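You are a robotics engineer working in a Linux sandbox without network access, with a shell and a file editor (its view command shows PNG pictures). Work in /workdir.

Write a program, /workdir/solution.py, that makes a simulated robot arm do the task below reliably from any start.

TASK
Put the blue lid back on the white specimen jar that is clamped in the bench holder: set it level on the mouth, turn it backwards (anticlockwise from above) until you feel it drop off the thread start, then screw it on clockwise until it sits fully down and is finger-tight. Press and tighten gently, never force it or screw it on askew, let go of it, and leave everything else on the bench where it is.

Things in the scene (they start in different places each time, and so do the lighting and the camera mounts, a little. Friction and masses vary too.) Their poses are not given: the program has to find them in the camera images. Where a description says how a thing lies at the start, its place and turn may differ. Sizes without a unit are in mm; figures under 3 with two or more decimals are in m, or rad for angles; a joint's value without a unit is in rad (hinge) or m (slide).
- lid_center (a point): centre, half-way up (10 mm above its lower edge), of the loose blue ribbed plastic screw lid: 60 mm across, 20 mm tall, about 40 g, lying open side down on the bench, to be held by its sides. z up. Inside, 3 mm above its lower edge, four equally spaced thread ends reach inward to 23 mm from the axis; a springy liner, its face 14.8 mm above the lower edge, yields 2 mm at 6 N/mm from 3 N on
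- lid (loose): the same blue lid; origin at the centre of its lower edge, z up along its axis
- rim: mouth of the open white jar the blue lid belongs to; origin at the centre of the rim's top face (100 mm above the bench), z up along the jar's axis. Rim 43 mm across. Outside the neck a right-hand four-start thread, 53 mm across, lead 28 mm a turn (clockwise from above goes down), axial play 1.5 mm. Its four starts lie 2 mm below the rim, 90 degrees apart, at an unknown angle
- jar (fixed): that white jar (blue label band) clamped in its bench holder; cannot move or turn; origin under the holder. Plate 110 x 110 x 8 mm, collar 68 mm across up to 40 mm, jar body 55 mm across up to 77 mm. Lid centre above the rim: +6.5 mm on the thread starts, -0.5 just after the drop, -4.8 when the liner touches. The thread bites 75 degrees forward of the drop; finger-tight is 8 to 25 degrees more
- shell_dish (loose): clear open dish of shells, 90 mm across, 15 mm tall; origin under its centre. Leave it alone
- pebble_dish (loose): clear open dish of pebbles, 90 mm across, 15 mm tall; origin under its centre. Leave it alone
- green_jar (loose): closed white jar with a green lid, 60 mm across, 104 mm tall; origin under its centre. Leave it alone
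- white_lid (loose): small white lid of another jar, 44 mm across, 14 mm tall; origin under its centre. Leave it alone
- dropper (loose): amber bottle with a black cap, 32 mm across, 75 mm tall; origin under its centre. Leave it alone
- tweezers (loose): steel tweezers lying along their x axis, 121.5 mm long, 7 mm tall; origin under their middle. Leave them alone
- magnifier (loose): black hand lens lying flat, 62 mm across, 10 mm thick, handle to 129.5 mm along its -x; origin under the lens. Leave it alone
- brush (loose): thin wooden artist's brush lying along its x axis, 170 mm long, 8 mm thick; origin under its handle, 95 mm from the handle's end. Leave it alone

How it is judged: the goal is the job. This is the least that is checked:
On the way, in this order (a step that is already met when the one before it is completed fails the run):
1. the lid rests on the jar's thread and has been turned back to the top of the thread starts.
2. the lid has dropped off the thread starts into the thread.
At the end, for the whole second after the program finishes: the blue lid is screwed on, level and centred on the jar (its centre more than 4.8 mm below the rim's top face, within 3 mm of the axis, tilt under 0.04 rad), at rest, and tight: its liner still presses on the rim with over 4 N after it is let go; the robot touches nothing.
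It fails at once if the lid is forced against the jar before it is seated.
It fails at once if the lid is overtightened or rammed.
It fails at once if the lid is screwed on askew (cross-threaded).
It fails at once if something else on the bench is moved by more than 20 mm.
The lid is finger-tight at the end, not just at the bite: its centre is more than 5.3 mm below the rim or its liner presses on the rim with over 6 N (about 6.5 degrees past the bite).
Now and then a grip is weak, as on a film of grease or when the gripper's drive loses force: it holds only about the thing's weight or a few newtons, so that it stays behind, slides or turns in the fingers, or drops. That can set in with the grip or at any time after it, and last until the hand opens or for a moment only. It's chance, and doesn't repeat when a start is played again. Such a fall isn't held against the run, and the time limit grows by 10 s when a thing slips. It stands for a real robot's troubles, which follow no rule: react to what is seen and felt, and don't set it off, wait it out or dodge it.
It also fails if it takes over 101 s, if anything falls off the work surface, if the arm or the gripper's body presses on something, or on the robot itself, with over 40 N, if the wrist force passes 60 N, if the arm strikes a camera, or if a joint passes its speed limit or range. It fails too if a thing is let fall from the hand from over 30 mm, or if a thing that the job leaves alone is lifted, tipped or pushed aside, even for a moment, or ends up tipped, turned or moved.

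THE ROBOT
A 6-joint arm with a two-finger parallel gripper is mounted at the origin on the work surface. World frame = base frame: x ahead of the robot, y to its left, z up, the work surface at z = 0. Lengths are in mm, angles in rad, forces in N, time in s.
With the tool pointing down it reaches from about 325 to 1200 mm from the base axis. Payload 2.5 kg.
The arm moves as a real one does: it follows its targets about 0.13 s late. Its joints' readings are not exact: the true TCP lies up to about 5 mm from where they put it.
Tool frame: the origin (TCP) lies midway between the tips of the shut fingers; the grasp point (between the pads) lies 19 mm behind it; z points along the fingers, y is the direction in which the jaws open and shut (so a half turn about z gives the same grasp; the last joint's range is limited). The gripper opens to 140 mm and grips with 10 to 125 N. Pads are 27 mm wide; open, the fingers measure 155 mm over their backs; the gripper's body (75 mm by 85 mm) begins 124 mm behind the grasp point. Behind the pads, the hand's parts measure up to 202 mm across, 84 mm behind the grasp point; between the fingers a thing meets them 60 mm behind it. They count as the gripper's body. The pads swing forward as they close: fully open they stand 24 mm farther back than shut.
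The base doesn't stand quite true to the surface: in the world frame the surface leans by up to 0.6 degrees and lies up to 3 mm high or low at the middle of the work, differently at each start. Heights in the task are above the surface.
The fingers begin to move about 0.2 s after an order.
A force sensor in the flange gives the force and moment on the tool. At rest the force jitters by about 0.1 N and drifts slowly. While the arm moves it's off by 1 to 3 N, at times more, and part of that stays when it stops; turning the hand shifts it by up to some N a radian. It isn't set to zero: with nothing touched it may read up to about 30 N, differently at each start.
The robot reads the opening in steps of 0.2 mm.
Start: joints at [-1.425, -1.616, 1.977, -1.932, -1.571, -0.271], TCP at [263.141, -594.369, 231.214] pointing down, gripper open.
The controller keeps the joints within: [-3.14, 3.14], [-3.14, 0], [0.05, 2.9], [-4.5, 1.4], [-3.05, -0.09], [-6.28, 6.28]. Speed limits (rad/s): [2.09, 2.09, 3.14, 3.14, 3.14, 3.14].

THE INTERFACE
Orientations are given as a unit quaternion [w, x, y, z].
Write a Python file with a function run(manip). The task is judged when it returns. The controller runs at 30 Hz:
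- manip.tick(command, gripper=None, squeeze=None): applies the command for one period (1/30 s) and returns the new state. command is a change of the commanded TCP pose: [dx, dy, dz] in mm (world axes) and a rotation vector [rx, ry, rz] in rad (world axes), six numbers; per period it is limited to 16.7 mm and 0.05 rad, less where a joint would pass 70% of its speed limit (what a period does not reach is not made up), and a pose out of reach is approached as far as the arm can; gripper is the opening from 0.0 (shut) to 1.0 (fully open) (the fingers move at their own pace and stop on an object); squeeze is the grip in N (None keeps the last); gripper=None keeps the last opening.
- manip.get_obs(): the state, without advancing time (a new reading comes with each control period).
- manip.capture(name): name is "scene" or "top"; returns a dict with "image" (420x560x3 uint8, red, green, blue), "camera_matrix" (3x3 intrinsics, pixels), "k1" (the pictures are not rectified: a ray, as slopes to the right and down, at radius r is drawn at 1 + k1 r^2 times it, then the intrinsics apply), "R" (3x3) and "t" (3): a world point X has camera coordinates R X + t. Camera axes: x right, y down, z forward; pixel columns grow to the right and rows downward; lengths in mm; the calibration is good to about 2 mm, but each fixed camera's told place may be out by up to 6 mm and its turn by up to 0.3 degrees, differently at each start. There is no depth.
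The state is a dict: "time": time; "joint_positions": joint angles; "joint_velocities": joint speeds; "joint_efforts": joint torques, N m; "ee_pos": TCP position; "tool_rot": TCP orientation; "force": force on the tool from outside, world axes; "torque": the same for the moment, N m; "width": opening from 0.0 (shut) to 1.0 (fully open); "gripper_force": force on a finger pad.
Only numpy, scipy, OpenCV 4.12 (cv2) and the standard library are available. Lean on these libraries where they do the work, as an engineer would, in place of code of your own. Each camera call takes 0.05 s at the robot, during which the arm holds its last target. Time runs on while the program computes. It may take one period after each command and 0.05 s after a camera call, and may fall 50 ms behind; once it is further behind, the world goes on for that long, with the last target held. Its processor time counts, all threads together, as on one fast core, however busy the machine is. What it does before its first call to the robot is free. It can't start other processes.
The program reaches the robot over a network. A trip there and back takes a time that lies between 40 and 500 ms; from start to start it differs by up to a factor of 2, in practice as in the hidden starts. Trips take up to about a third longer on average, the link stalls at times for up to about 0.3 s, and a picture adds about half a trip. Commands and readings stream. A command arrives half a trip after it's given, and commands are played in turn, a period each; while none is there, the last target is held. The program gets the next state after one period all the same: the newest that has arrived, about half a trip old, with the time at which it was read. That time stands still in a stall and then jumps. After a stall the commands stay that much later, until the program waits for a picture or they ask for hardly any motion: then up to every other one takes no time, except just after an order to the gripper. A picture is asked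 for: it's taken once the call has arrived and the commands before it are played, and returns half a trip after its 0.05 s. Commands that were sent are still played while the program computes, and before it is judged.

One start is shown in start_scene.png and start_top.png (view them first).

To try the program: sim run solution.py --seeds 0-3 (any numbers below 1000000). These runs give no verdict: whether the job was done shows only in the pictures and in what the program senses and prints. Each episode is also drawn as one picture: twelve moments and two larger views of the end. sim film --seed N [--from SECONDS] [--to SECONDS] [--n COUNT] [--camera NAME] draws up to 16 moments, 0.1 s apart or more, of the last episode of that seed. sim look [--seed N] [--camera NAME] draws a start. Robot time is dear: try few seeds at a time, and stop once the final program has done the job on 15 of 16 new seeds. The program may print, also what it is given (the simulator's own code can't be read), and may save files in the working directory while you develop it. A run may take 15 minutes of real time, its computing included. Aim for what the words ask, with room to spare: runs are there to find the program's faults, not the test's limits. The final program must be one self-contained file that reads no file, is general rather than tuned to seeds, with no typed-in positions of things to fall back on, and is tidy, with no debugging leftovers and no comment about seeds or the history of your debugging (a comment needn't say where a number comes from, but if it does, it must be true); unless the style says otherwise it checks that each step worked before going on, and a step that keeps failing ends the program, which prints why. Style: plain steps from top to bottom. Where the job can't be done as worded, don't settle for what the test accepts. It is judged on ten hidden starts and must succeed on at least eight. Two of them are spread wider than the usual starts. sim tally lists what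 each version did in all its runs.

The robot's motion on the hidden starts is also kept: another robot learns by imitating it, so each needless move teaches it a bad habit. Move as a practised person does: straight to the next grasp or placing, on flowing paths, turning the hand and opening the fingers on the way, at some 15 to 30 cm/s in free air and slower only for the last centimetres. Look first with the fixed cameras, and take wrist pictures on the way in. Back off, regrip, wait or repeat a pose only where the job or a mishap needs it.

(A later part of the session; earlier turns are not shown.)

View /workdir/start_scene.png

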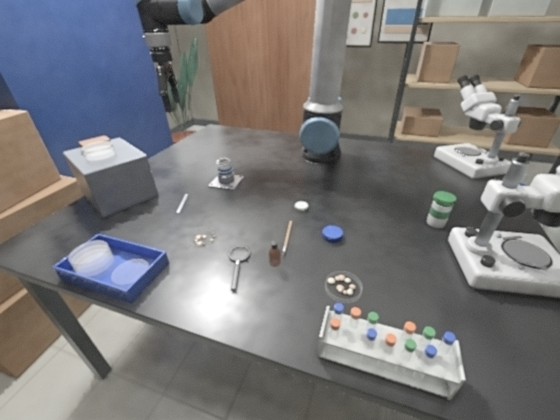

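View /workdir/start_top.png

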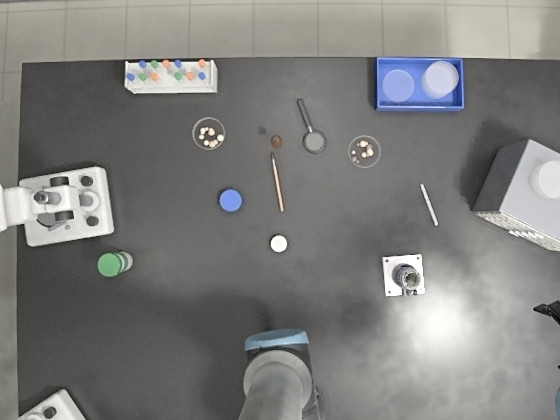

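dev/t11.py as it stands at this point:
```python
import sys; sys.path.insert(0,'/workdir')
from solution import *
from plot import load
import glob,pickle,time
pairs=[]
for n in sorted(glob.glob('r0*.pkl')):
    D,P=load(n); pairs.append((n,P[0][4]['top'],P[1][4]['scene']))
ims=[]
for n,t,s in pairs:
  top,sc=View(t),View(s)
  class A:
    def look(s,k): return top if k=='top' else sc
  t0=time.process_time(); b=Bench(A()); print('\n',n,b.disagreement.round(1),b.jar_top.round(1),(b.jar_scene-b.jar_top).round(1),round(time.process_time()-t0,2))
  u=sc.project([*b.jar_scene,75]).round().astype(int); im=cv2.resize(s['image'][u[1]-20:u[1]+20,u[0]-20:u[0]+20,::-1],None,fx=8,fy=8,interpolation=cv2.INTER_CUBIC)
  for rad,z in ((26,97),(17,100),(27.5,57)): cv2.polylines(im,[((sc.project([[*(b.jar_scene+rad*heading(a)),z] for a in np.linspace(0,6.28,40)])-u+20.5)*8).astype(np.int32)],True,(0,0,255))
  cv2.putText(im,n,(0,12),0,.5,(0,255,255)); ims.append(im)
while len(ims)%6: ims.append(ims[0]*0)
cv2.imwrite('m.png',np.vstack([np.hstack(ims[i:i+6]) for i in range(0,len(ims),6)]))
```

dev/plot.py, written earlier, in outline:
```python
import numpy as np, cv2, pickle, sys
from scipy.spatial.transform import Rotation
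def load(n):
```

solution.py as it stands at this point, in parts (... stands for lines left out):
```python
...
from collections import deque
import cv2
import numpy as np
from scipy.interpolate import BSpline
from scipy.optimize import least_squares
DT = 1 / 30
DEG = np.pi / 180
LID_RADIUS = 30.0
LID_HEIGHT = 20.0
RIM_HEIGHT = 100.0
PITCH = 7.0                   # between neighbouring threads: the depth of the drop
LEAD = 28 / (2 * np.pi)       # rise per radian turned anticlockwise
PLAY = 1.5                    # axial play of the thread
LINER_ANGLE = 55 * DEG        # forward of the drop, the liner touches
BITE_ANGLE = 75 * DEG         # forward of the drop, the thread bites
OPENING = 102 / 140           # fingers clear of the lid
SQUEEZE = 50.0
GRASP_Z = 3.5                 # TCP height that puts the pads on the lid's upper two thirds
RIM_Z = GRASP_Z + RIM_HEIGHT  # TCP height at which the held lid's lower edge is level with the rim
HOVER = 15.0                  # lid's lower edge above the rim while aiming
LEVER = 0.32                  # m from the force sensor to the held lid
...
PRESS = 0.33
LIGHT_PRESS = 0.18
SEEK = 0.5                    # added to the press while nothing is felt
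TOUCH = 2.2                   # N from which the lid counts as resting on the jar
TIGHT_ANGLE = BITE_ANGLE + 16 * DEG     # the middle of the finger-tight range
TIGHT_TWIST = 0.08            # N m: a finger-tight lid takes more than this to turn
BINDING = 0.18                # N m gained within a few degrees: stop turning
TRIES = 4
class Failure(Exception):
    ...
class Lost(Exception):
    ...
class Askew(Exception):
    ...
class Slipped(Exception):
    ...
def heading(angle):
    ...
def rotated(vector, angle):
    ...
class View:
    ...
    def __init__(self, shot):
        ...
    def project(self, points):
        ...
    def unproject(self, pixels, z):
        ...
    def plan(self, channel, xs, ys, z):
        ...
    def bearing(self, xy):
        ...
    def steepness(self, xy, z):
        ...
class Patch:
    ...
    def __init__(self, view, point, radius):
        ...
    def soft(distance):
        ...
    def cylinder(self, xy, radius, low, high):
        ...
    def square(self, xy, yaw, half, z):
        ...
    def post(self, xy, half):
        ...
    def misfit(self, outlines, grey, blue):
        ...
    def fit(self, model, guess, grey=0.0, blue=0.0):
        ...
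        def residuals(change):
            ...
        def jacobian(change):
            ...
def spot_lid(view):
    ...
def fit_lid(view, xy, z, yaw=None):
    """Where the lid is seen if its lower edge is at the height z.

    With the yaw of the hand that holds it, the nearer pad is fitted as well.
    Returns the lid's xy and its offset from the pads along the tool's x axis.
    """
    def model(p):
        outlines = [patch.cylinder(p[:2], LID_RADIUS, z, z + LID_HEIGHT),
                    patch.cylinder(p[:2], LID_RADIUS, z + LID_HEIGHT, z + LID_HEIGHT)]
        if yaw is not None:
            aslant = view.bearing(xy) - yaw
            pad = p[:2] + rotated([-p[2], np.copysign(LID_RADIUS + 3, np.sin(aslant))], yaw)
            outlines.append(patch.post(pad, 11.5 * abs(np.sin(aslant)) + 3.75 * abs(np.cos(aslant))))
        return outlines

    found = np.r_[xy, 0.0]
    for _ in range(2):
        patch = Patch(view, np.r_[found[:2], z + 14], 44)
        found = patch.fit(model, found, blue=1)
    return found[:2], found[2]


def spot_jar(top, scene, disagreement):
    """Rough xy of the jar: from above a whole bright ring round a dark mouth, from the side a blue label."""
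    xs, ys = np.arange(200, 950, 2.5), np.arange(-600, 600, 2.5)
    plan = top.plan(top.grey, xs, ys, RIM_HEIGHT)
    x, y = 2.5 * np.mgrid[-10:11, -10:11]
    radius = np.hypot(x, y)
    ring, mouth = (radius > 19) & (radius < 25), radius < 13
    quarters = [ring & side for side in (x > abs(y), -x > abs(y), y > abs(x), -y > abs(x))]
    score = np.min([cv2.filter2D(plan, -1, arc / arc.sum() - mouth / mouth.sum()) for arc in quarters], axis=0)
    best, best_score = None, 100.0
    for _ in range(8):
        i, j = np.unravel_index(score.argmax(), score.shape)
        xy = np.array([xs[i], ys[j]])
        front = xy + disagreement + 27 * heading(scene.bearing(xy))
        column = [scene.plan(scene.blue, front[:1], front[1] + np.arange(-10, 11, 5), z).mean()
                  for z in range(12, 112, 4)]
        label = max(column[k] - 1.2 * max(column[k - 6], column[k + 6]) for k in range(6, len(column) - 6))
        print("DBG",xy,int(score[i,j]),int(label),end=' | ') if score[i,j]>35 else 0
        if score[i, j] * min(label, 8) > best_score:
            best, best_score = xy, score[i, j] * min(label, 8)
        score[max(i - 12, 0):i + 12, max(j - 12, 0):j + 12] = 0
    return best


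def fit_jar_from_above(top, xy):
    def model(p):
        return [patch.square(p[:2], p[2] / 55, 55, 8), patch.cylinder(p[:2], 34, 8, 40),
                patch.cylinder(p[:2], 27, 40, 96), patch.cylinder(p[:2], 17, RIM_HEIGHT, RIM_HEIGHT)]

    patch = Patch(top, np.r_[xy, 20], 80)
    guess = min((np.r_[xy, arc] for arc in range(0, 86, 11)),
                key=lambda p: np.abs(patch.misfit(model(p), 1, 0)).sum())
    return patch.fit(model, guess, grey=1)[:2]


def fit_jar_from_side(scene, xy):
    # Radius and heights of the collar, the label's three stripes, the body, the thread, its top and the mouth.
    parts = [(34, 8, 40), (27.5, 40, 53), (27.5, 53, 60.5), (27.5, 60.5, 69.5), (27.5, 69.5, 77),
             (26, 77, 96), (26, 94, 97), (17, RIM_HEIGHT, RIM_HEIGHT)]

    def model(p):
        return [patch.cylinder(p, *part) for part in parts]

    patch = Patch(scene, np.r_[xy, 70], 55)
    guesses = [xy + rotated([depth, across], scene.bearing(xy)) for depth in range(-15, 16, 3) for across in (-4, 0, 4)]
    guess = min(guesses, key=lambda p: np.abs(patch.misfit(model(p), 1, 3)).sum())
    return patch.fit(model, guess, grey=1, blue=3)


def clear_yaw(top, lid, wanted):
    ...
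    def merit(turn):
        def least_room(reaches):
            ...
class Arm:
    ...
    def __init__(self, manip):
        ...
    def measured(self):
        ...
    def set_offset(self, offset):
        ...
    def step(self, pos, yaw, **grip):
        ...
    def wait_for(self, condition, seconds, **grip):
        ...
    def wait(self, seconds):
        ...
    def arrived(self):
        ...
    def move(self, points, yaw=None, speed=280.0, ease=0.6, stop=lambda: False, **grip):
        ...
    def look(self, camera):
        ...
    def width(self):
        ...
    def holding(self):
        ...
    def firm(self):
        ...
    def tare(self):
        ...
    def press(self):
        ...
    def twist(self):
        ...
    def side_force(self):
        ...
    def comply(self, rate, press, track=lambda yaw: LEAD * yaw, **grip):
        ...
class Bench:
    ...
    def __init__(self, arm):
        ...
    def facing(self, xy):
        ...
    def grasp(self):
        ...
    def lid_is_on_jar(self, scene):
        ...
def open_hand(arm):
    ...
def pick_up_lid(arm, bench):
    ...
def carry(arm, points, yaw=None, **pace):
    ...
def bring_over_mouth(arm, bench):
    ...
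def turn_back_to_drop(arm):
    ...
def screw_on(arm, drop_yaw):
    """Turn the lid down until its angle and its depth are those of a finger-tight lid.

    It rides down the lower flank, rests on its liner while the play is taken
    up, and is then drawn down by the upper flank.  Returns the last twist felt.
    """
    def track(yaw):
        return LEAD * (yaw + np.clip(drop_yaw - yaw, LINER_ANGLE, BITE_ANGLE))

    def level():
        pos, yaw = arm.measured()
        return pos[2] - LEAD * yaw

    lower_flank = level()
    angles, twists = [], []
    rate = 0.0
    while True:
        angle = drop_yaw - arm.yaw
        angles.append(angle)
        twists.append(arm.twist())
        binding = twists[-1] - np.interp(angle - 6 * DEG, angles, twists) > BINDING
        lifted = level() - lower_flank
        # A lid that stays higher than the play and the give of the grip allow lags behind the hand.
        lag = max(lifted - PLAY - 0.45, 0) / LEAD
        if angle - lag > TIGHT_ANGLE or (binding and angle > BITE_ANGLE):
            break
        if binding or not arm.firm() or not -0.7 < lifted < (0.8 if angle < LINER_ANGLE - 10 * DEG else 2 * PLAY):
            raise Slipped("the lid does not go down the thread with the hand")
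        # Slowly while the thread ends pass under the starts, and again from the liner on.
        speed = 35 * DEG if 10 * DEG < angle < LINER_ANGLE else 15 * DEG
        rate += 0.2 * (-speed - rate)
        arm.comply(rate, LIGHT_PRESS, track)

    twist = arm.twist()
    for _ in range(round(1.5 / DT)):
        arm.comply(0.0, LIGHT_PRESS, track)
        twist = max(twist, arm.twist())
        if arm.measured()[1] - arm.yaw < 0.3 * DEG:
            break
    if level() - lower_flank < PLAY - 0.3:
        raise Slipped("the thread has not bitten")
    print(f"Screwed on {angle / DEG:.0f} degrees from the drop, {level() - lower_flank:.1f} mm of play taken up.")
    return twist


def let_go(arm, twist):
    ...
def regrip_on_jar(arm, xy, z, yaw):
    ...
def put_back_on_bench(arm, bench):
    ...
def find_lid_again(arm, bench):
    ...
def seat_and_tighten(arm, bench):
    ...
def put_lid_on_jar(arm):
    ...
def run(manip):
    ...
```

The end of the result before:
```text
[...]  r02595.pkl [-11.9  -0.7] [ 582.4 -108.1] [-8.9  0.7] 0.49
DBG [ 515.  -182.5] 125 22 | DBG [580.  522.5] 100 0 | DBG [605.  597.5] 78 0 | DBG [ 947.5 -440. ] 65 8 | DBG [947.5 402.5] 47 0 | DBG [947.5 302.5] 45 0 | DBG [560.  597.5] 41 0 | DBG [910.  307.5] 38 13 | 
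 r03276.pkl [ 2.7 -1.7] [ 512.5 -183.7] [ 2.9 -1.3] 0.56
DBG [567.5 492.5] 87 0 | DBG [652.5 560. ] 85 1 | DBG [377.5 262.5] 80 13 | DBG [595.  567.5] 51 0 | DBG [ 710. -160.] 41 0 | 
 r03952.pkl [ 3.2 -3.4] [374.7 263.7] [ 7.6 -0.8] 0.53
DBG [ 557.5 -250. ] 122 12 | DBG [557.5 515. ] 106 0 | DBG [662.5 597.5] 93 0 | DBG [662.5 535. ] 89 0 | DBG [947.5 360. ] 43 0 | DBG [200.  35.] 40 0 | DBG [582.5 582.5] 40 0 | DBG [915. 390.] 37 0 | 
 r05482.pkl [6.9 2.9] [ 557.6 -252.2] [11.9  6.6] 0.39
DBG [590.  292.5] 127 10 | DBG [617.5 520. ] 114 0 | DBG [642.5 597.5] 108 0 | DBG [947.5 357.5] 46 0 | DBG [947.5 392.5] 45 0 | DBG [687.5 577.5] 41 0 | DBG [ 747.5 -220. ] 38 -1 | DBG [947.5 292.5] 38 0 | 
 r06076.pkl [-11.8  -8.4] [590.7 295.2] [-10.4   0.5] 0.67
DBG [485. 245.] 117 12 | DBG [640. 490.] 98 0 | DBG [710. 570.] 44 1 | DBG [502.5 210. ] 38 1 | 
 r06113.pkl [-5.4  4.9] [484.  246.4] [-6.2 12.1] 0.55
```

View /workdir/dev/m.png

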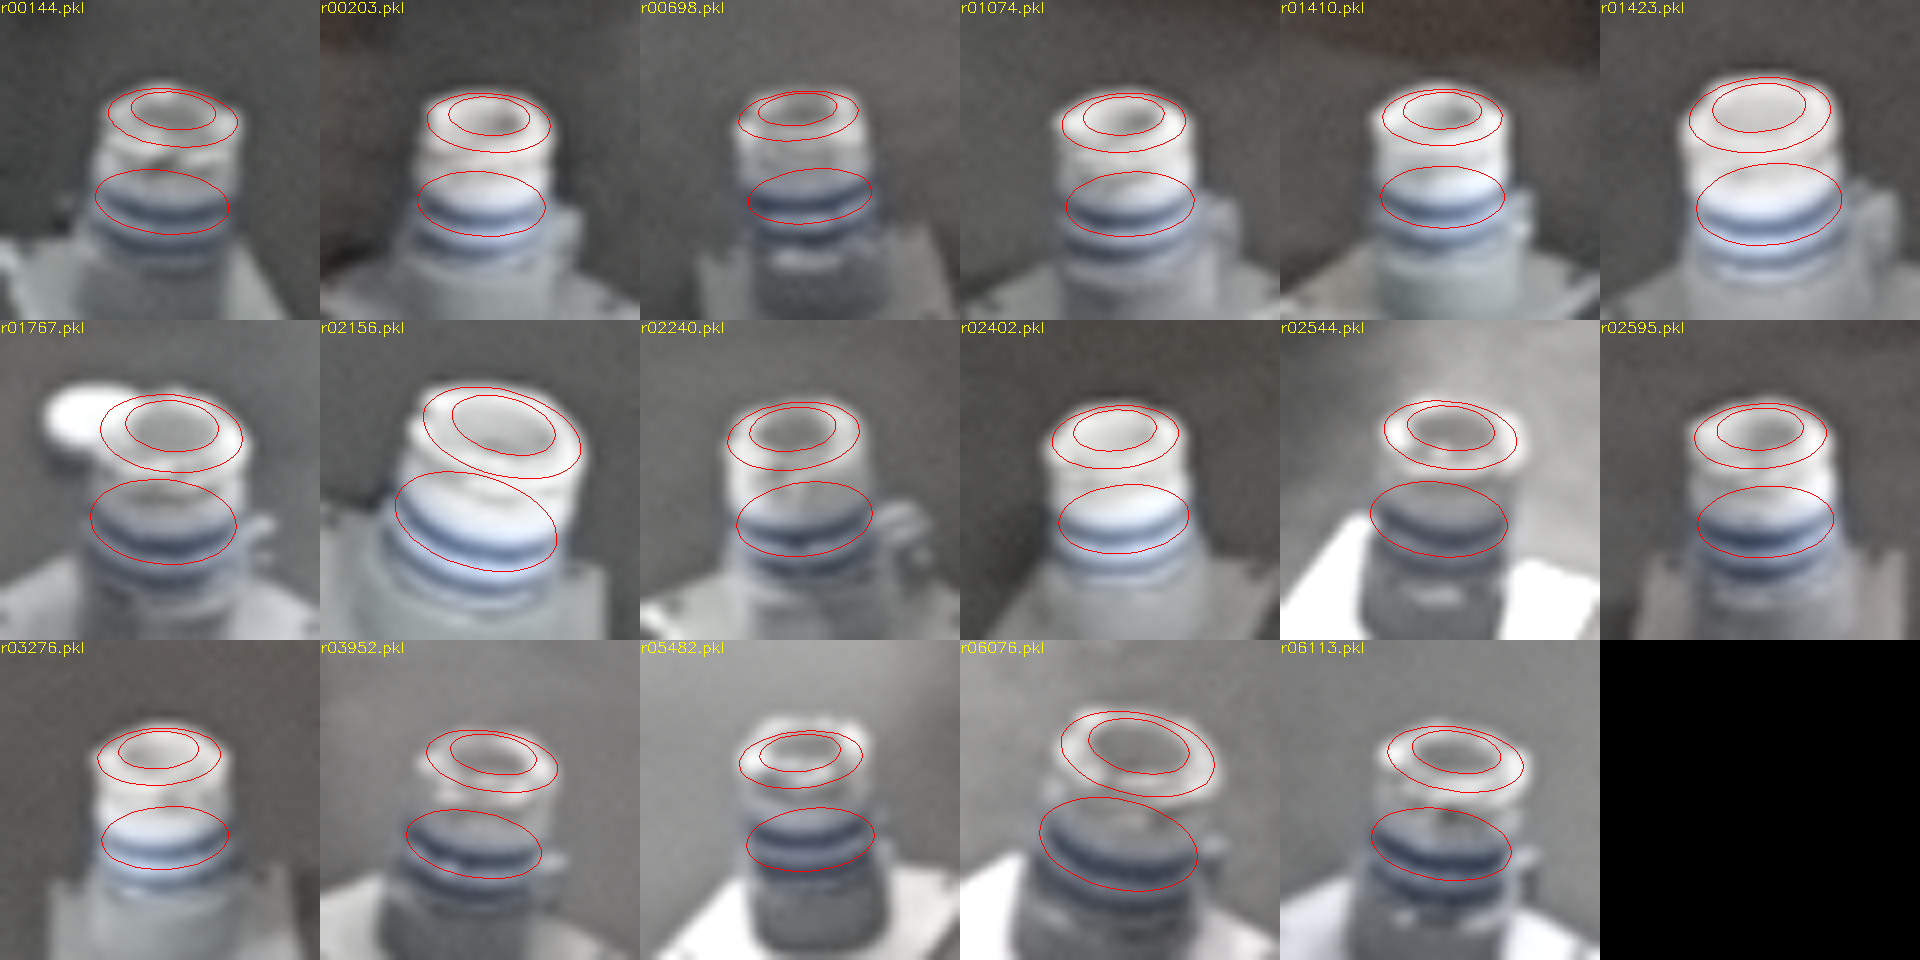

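```bash
cd /workdir; python3 - <<'E'
s=open('solution.py').read()
def rep(a,b):
    global s
    assert s.count(a)==1,a
    s=s.replace(a,b)
def between(a,b,new):
    global s
    i=s.index(a); j=s.index(b,i); s=s[:i]+new+s[j:]
rep("    best, best_score = None, 100.0\n","    score[cv2.blur(top.plan(top.blue, xs, ys, RIM_HEIGHT), (11, 11)) > 25] = 0\n    best, best_score = None, 100.0\n")
rep("[cv2.filter2D(plan, -1, arc / arc.sum() - mouth / mouth.sum()) for arc in quarters], axis=0)","[cv2.filter2D(plan, -1, arc / arc.sum() - mouth / mouth.sum(), borderType=cv2.BORDER_REPLICATE)\n                    for arc in quarters], axis=0)")
between("    # Radius and heights of the collar","    patch = Patch(scene",'''    def model(p):
        """Collar, body, the label's two blue stripes, shoulder, thread, the thread's top and the mouth."""
        def band(low, high):
            return patch.cylinder(p, 27.5, low, high) * (1 - patch.cylinder(p, 27.5, high, 77))

        return [patch.cylinder(p, 34, 8, 40), patch.cylinder(p, 27.5, 40, 77), band(44.5, 53) + band(60.5, 69.5),
                patch.cylinder(p, 26, 77, 96), patch.cylinder(p, 26, 94, 97),
                patch.cylinder(p, 17, RIM_HEIGHT, RIM_HEIGHT)]

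''')
rep("the label's two blue stripes, shoulder, thread","the label's two blue stripes, thread")
open('solution.py','w').write(s)
E
cd dev; OMP_NUM_THREADS=1 python3 t11.py | sed 's/DBG//g' | cut -c1-130; cat > t12.py <<'E'
from plot import *
import glob
for n in sorted(glob.glob('r0*.pkl')):
  D,p=load(n); L=4.456; z=D['ee_pos'][:,2]; s=z-L*D['yaw']; so=np.where(D['tag']=='screw_on')[0]
  if len(so)<50: continue
  so=so[np.r_[0,np.where(np.diff(so)>1)[0]+1][-1]:]; sl=np.median(s[so[8:35]]); pl=so[(s[so]>sl+.4)&(s[so]<sl+1.0)]; zp=np.median(z[pl]); e=so[-1]+3
  print(n,'comp %.2f'%(zp-z[e]),'plateau spread %.2f'%np.ptp(z[pl]),'lift %.2f'%(s[e]-sl),'first-touch level err %.2f'%(s[so[0]-1]-sl),'Fz at plateau %.1f'%(D['force'][pl,2].mean()-D['force'][-25:-15,2].mean()))
E
python3 t12.py
```

View /workdir/dev/m.png

```text
 [435.  177.5] 120 11 |  [602.5 540. ] 79 0 |  [702.5 555. ] 67 0 | 
 r00144.pkl [3.4 1.7] [432.8 178.3] [6.9 2.6] 0.5
 [437.5  87.5] 128 21 |  [712.5 557.5] 65 0 |  [610.  537.5] 62 0 |  [917.5 395. ] 43 0 |  [920.  232.5] 39 1 |  [662.5 565. ] 35 
 r00203.pkl [-0.8  7.2] [439.3  87.4] [-4.6  3.9] 0.63
 [607.5 532.5] 103 0 |  [710. 550.] 94 0 |  [ 460. -300.] 87 10 |  [ 710.  -162.5] 37 0 | 
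 r00698.pkl [ 9.6 -9.6] [ 459.6 -301.3] [10.8 -6.9] 0.55
 [ 530.  -202.5] 146 15 |  [617.5 507.5] 69 0 |  [650.  577.5] 49 0 |  [707.5 557.5] 47 1 |  [910.  297.5] 37 30 |  [915.  392.5] 
 r01074.pkl [-5.8 -2.3] [ 528.8 -204.9] [ 1.7 -4.7] 0.53
 [470.  -22.5] 104 19 |  [730.  522.5] 46 0 |  [590.  462.5] 40 0 | 
 r01410.pkl [-9.6 -1.4] [469.6 -21.9] [-9.7 -1.2] 0.49
 [ 630.  -122.5] 122 22 |  [592.5 537.5] 94 0 |  [910.  227.5] 51 0 |  [910.  387.5] 51 0 | 
 r01423.pkl [-10.    6.2] [ 630.  -124.5] [-6.6  2.2] 0.63
 [582.5  97.5] 123 12 |  [562.5 500. ] 91 0 |  [660. 530.] 87 0 |  [580. 570.] 62 0 | 
 r01767.pkl [-1.8  1.9] [583.5  98. ] [-3.1  3.2] 0.47
 [595. 325.] 131 19 |  [615. 545.] 88 0 |  [552.5 507.5] 49 0 | 
 r02156.pkl [-23.1 -22.5] [592.9 326.2] [-26.8  -9.6] 0.55
 [ 617.5 -210. ] 125 11 |  [630. 510.] 78 0 |  [707.5 575. ] 75 1 |  [ 595. -180.] 36 3 |  [660. 580.] 35 0 | 
 r02240.pkl [ 7.1 -2.7] [ 617.6 -211.2] [ 0.8 -2.1] 0.6
 [ 552.5 -177.5] 129 23 |  [665.  562.5] 87 1 |  [572.5 510. ] 81 1 | 
 r02402.pkl [6.9 5.8] [ 552.3 -180.2] [3.7 7.7] 0.68
 [487.5 155. ] 103 10 |  [605.  537.5] 102 0 | 
 r02544.pkl [-0.7 -1.3] [487.8 153.9] [-1.1 -0.7] 0.61
 [ 582.5 -105. ] 149 18 |  [617.5 572.5] 100 0 |  [587.5 500. ] 87 0 |  [680. 545.] 84 1 | 
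 r02595.pkl [-11.9  -0.7] [ 582.4 -108.1] [-8.9  0.7] 0.43
 [ 515.  -182.5] 125 22 |  [580.  522.5] 100 0 |  [662.5 585. ] 39 1 |  [910.  307.5] 38 13 | 
 r03276.pkl [ 2.7 -1.7] [ 512.5 -183.7] [ 3.1 -1. ] 0.47
 [567.5 492.5] 87 0 |  [652.5 560. ] 85 1 |  [377.5 262.5] 80 13 |  [595.  567.5] 51 0 |  [ 710. -160.] 41 0 | 
 r03952.pkl [ 3.2 -3.4] [374.7 263.7] [ 8.3 -0.9] 0.4
 [ 557.5 -250. ] 122 12 |  [557.5 515. ] 106 0 |  [662.5 535. ] 89 0 |  [582.5 582.5] 39 0 |  [915. 390.] 37 0 |  [915. 295.] 36 0
 r05482.pkl [6.9 2.9] [ 557.6 -252.2] [2.1 1.5] 0.39
 [590.  292.5] 127 10 |  [617.5 520. ] 114 0 |  [697.5 587.5] 56 0 |  [ 747.5 -220. ] 38 -1 |  [910. 390.] 36 0 |  [910.  232.5] 3
 r06076.pkl [-11.8  -8.4] [590.7 295.2] [-10.3   0.6] 0.45
 [485. 245.] 117 12 |  [640. 490.] 98 0 |  [710. 570.] 44 1 |  [502.5 210. ] 38 1 | 
 r06113.pkl [-5.4  4.9] [484.  246.4] [-4.5 12.1] 0.41
r00144.pkl comp 1.17 plateau spread 0.05 lift 1.81 first-touch level err 0.09 Fz at plateau 1.5
r00203.pkl comp 1.30 plateau spread 0.09 lift 1.87 first-touch level err 0.03 Fz at plateau 2.2
r00698.pkl comp 1.60 plateau spread 0.11 lift 1.88 first-touch level err 0.02 Fz at plateau 2.2
r01074.pkl comp 1.56 plateau spread 0.02 lift 1.53 first-touch level err -0.01 Fz at plateau 2.4
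r01410.pkl comp 1.18 plateau spread 0.02 lift 1.74 first-touch level err 0.01 Fz at plateau 2.3
r01423.pkl comp 1.15 plateau spread 0.06 lift 1.78 first-touch level err 0.01 Fz at plateau 1.8
r01767.pkl comp 1.20 plateau spread 0.07 lift 1.81 first-touch level err 0.03 Fz at plateau 1.3
r02240.pkl comp 1.41 plateau spread 0.05 lift 1.55 first-touch level err -0.02 Fz at plateau 2.1
r02402.pkl comp 1.33 plateau spread 0.08 lift 1.56 first-touch level err 0.06 Fz at plateau 1.9
r02544.pkl comp 1.11 plateau spread 0.05 lift 1.82 first-touch level err 0.07 Fz at plateau 1.7
r02595.pkl comp 1.18 plateau spread 0.04 lift 1.82 first-touch level err -0.01 Fz at plateau 1.9
r03276.pkl comp 1.38 plateau spread 0.12 lift 1.71 first-touch level err 0.07 Fz at plateau 3.1
r03952.pkl comp 1.29 plateau spread 0.10 lift 1.74 first-touch level err 0.07 Fz at plateau 4.0
r05482.pkl comp 1.48 plateau spread 0.36 lift 1.20 first-touch level err -0.10 Fz at plateau 1.1
r06076.pkl comp 1.48 plateau spread 0.06 lift 1.89 first-touch level err 0.01 Fz at plateau 1.5
r06113.pkl comp 1.03 plateau spread 0.01 lift 1.67 first-touch level err -0.01 Fz at plateau 3.2
```

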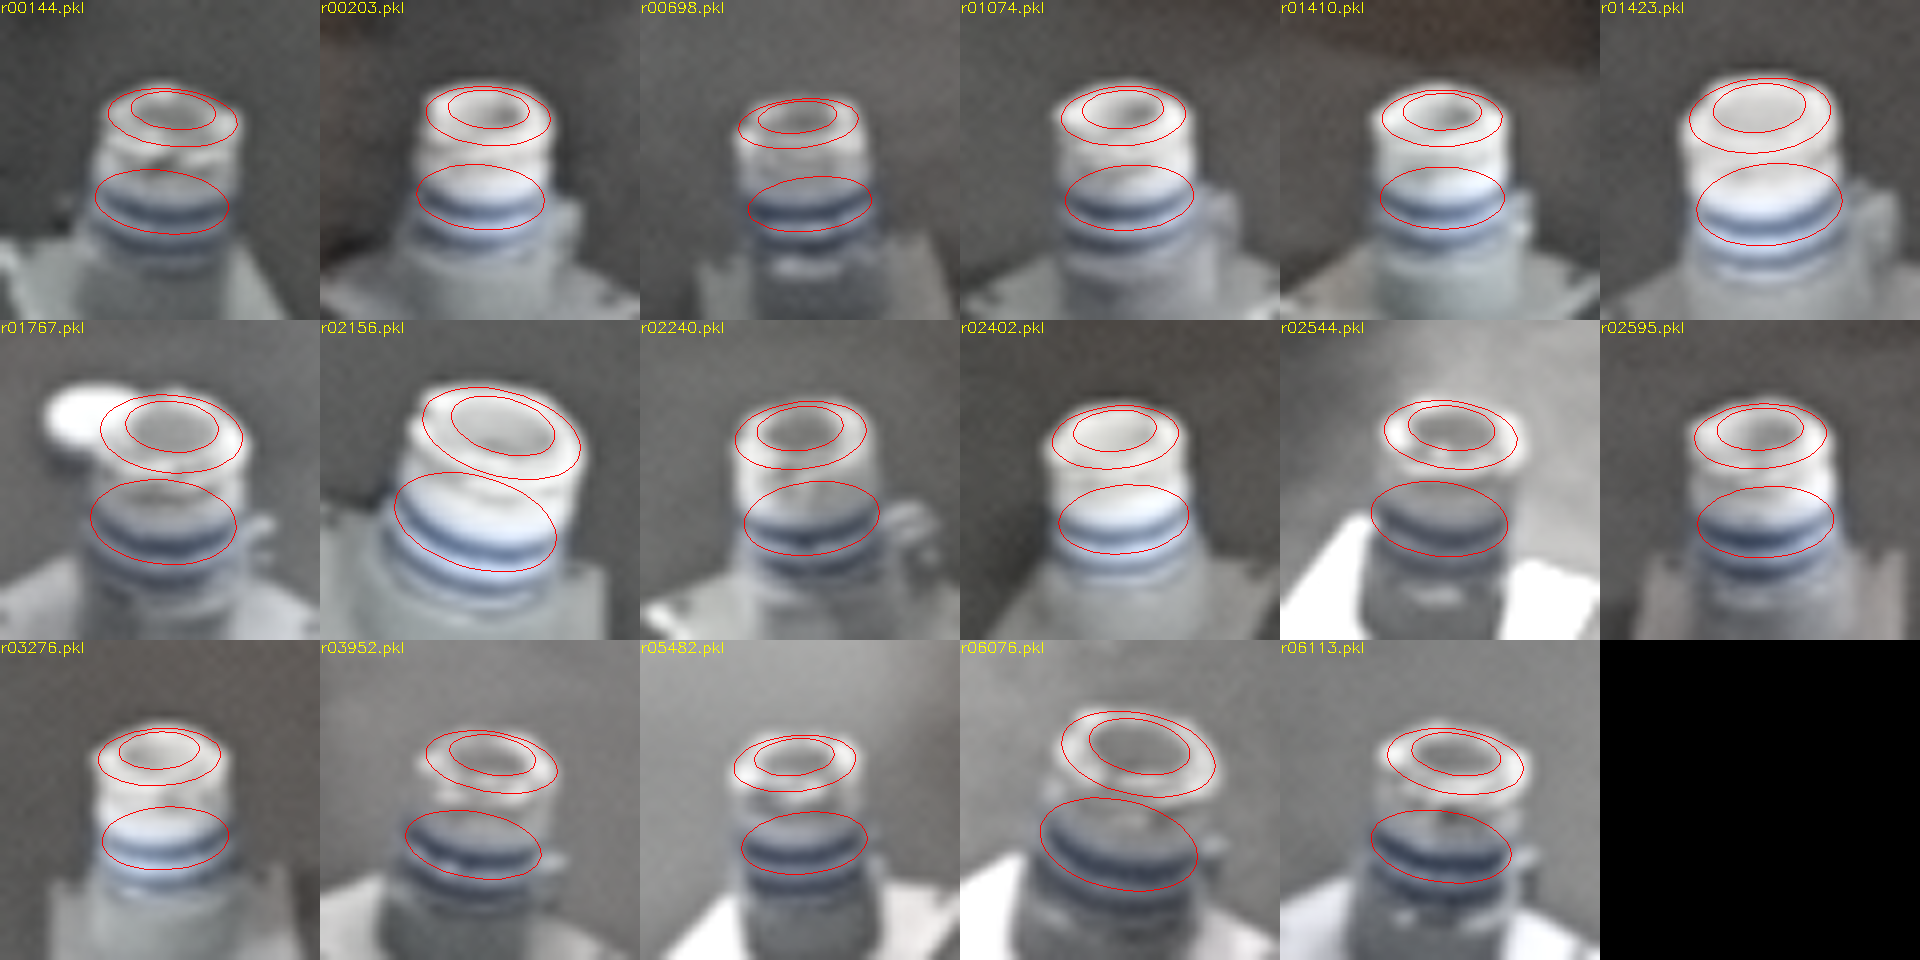

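```bash
cd /workdir; sed -i '/"DBG"/d; s/if level() - lower_flank < PLAY - 0.3:/if level() - lower_flank < PLAY \/ 2:/' solution.py; cp solution.py dev/v_cand.py; r(){ sim run solution.py --seeds $1 | sed 's/(forces smoothed.*limit)//' | grep -v printed:; }; r 105; r 200-205
```

```text
seed 105: ran (30.92 s, 0.28 s of it while the program computed)
  peaks : {'wrist_N': 12.05, 'joint_speed': 0.28}
    Dropped 6.7 mm after 132 degrees back.
    Screwed on 91 degrees from the drop, 1.8 mm of play taken up.
    Tightened with 0.13 N m.
    The lid is on and finger-tight.
seed 105 drawn, picture: /workdir/pics/film_47_105.png
1 run
seed 200: ran (25.17 s, 0.34 s of it while the program computed)
  peaks : {'wrist_N': 14.75, 'joint_speed': 0.26}
    Dropped 6.9 mm after 40 degrees back.
    Screwed on 91 degrees from the drop, 1.7 mm of play taken up.
    Tightened with 0.13 N m.
    The lid is on and finger-tight.
seed 201: ran (30.52 s, 0.53 s of it while the program computed)
  peaks : {'wrist_N': 12.67, 'joint_speed': 0.25}
    Dropped 6.9 mm after 113 degrees back.
    Screwed on 91 degrees from the drop, 1.8 mm of play taken up.
    Tightened with 0.14 N m.
    The lid is on and finger-tight.
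seed 202: ran (28.66 s, 0.47 s of it while the program computed)
  peaks : {'wrist_N': 14.52, 'joint_speed': 0.3}
    Dropped 6.9 mm after 102 degrees back.
    Screwed on 91 degrees from the drop, 1.8 mm of play taken up.
    Tightened with 0.12 N m.
    The lid is on and finger-tight.
seed 203: ran (25.82 s, 0.28 s of it while the program computed)
  peaks : {'wrist_N': 14.72, 'joint_speed': 0.44}
    Dropped 6.7 mm after 65 degrees back.
    Screwed on 91 degrees from the drop, 1.4 mm of play taken up.
    Tightened with 0.15 N m.
    The lid is on and finger-tight.
seed 204: ran (33.8 s, 0.34 s of it while the program computed)
  peaks : {'wrist_N': 14.66, 'joint_speed': 0.25}
    Mishap: the grip gave way
    Dropped 7.0 mm after 90 degrees back.
    Screwed on 91 degrees from the drop, 1.8 mm of play taken up.
    Tightened with 0.16 N m.
    The lid is on and finger-tight.
seed 205: ran (34.56 s, 0.28 s of it while the program computed)
  peaks : {'wrist_N': 14.88, 'joint_speed': 0.27}
    Dropped 6.8 mm after 135 degrees back.
    Screwed on 91 degrees from the drop, 1.8 mm of play taken up.
    Tightened with 0.14 N m.
    The lid is on and finger-tight.
seed 200 drawn, picture: /workdir/pics/film_53_200.png
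seed 201 drawn, picture: /workdir/pics/film_53_201.png
seed 202 drawn, picture: /workdir/pics/film_53_202.png
seed 203 drawn, picture: /workdir/pics/film_53_203.png
seed 204 drawn, picture: /workdir/pics/film_53_204.png
seed 205 drawn, picture: /workdir/pics/film_53_205.png
6 run
```

View /workdir/pics/film_53_204.png

```bash
cd /workdir; r(){ sim run solution.py --seeds $1 | sed 's/(forces smoothed.*limit)//' | grep -v -e printed: -e drawn; }; r 206-210
```

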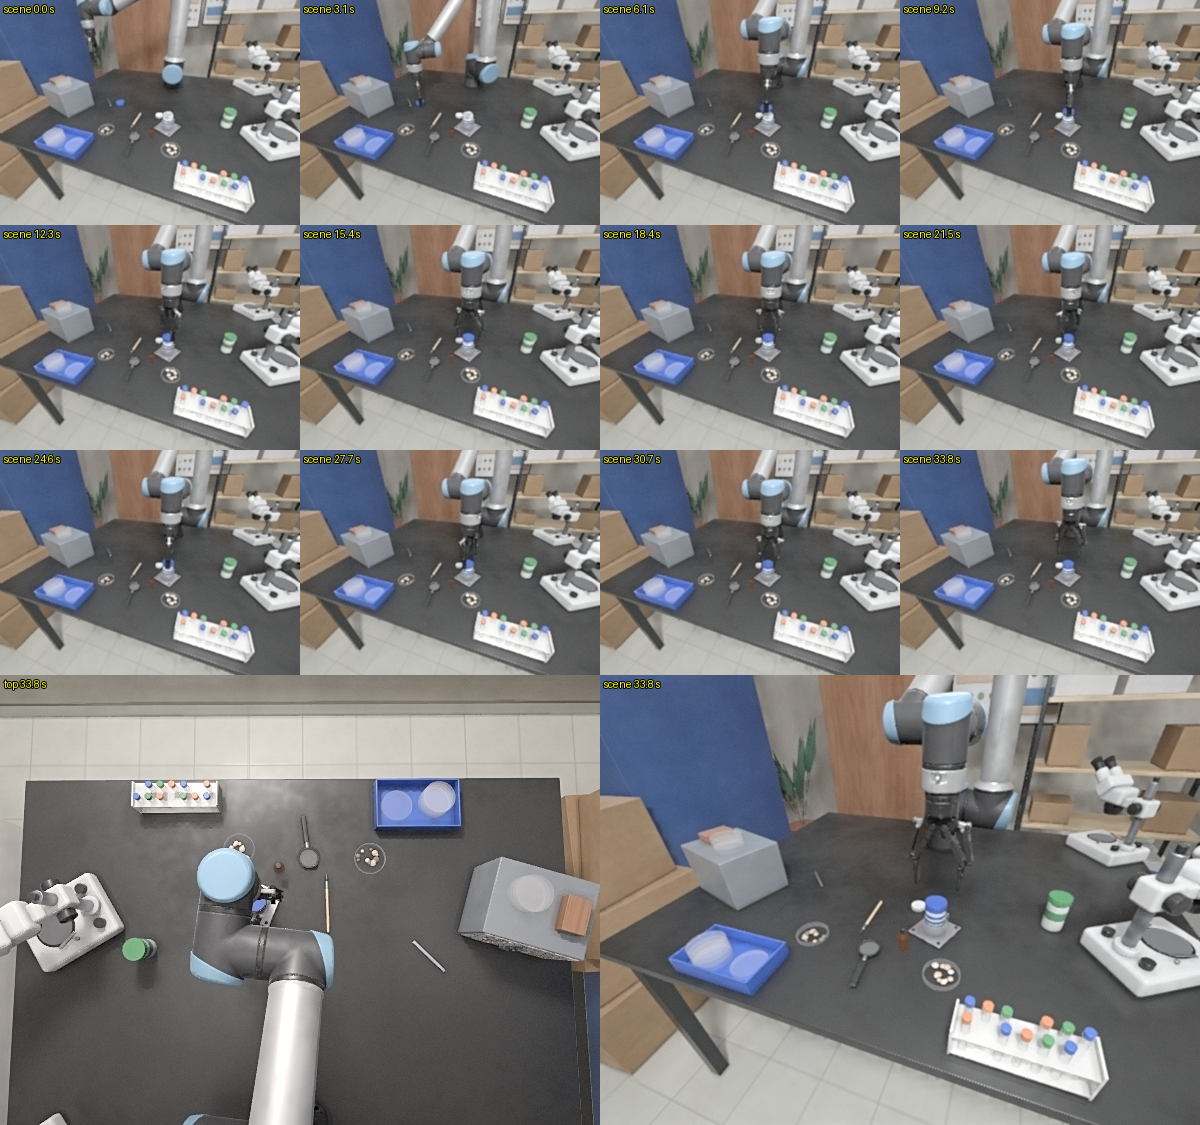

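```text
seed 206: ran (26.27 s, 0.37 s of it while the program computed)
  peaks : {'wrist_N': 13.42, 'joint_speed': 0.24}
    Dropped 6.7 mm after 58 degrees back.
    Screwed on 91 degrees from the drop, 1.6 mm of play taken up.
    Tightened with 0.15 N m.
    The lid is on and finger-tight.
seed 207: ran (26.48 s, 0.28 s of it while the program computed)
  peaks : {'wrist_N': 10.06, 'joint_speed': 0.24}
    Dropped 6.8 mm after 64 degrees back.
    Screwed on 91 degrees from the drop, 1.7 mm of play taken up.
    Tightened with 0.11 N m.
    The lid is on and finger-tight.
seed 208: ran (24.9 s, 0.28 s of it while the program computed)
  peaks : {'wrist_N': 12.72, 'joint_speed': 0.25}
    Dropped 7.0 mm after 64 degrees back.
    Screwed on 91 degrees from the drop, 1.8 mm of play taken up.
    Tightened with 0.14 N m.
    The lid is on and finger-tight.
seed 209: ran (26.56 s, 0.43 s of it while the program computed)
  peaks : {'wrist_N': 12.89, 'joint_speed': 0.29}
    Dropped 6.8 mm after 62 degrees back.
    Screwed on 91 degrees from the drop, 1.7 mm of play taken up.
    Tightened with 0.13 N m.
    The lid is on and finger-tight.
seed 210: ran (28.79 s, 0.33 s of it while the program computed)
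  peaks : {'wrist_N': 13.16, 'joint_speed': 0.26}
    Dropped 6.8 mm after 70 degrees back.
    Screwed on 91 degrees from the drop, 1.7 mm of play taken up.
    Tightened with 0.14 N m.
    The lid is on and finger-tight.
5 run
```

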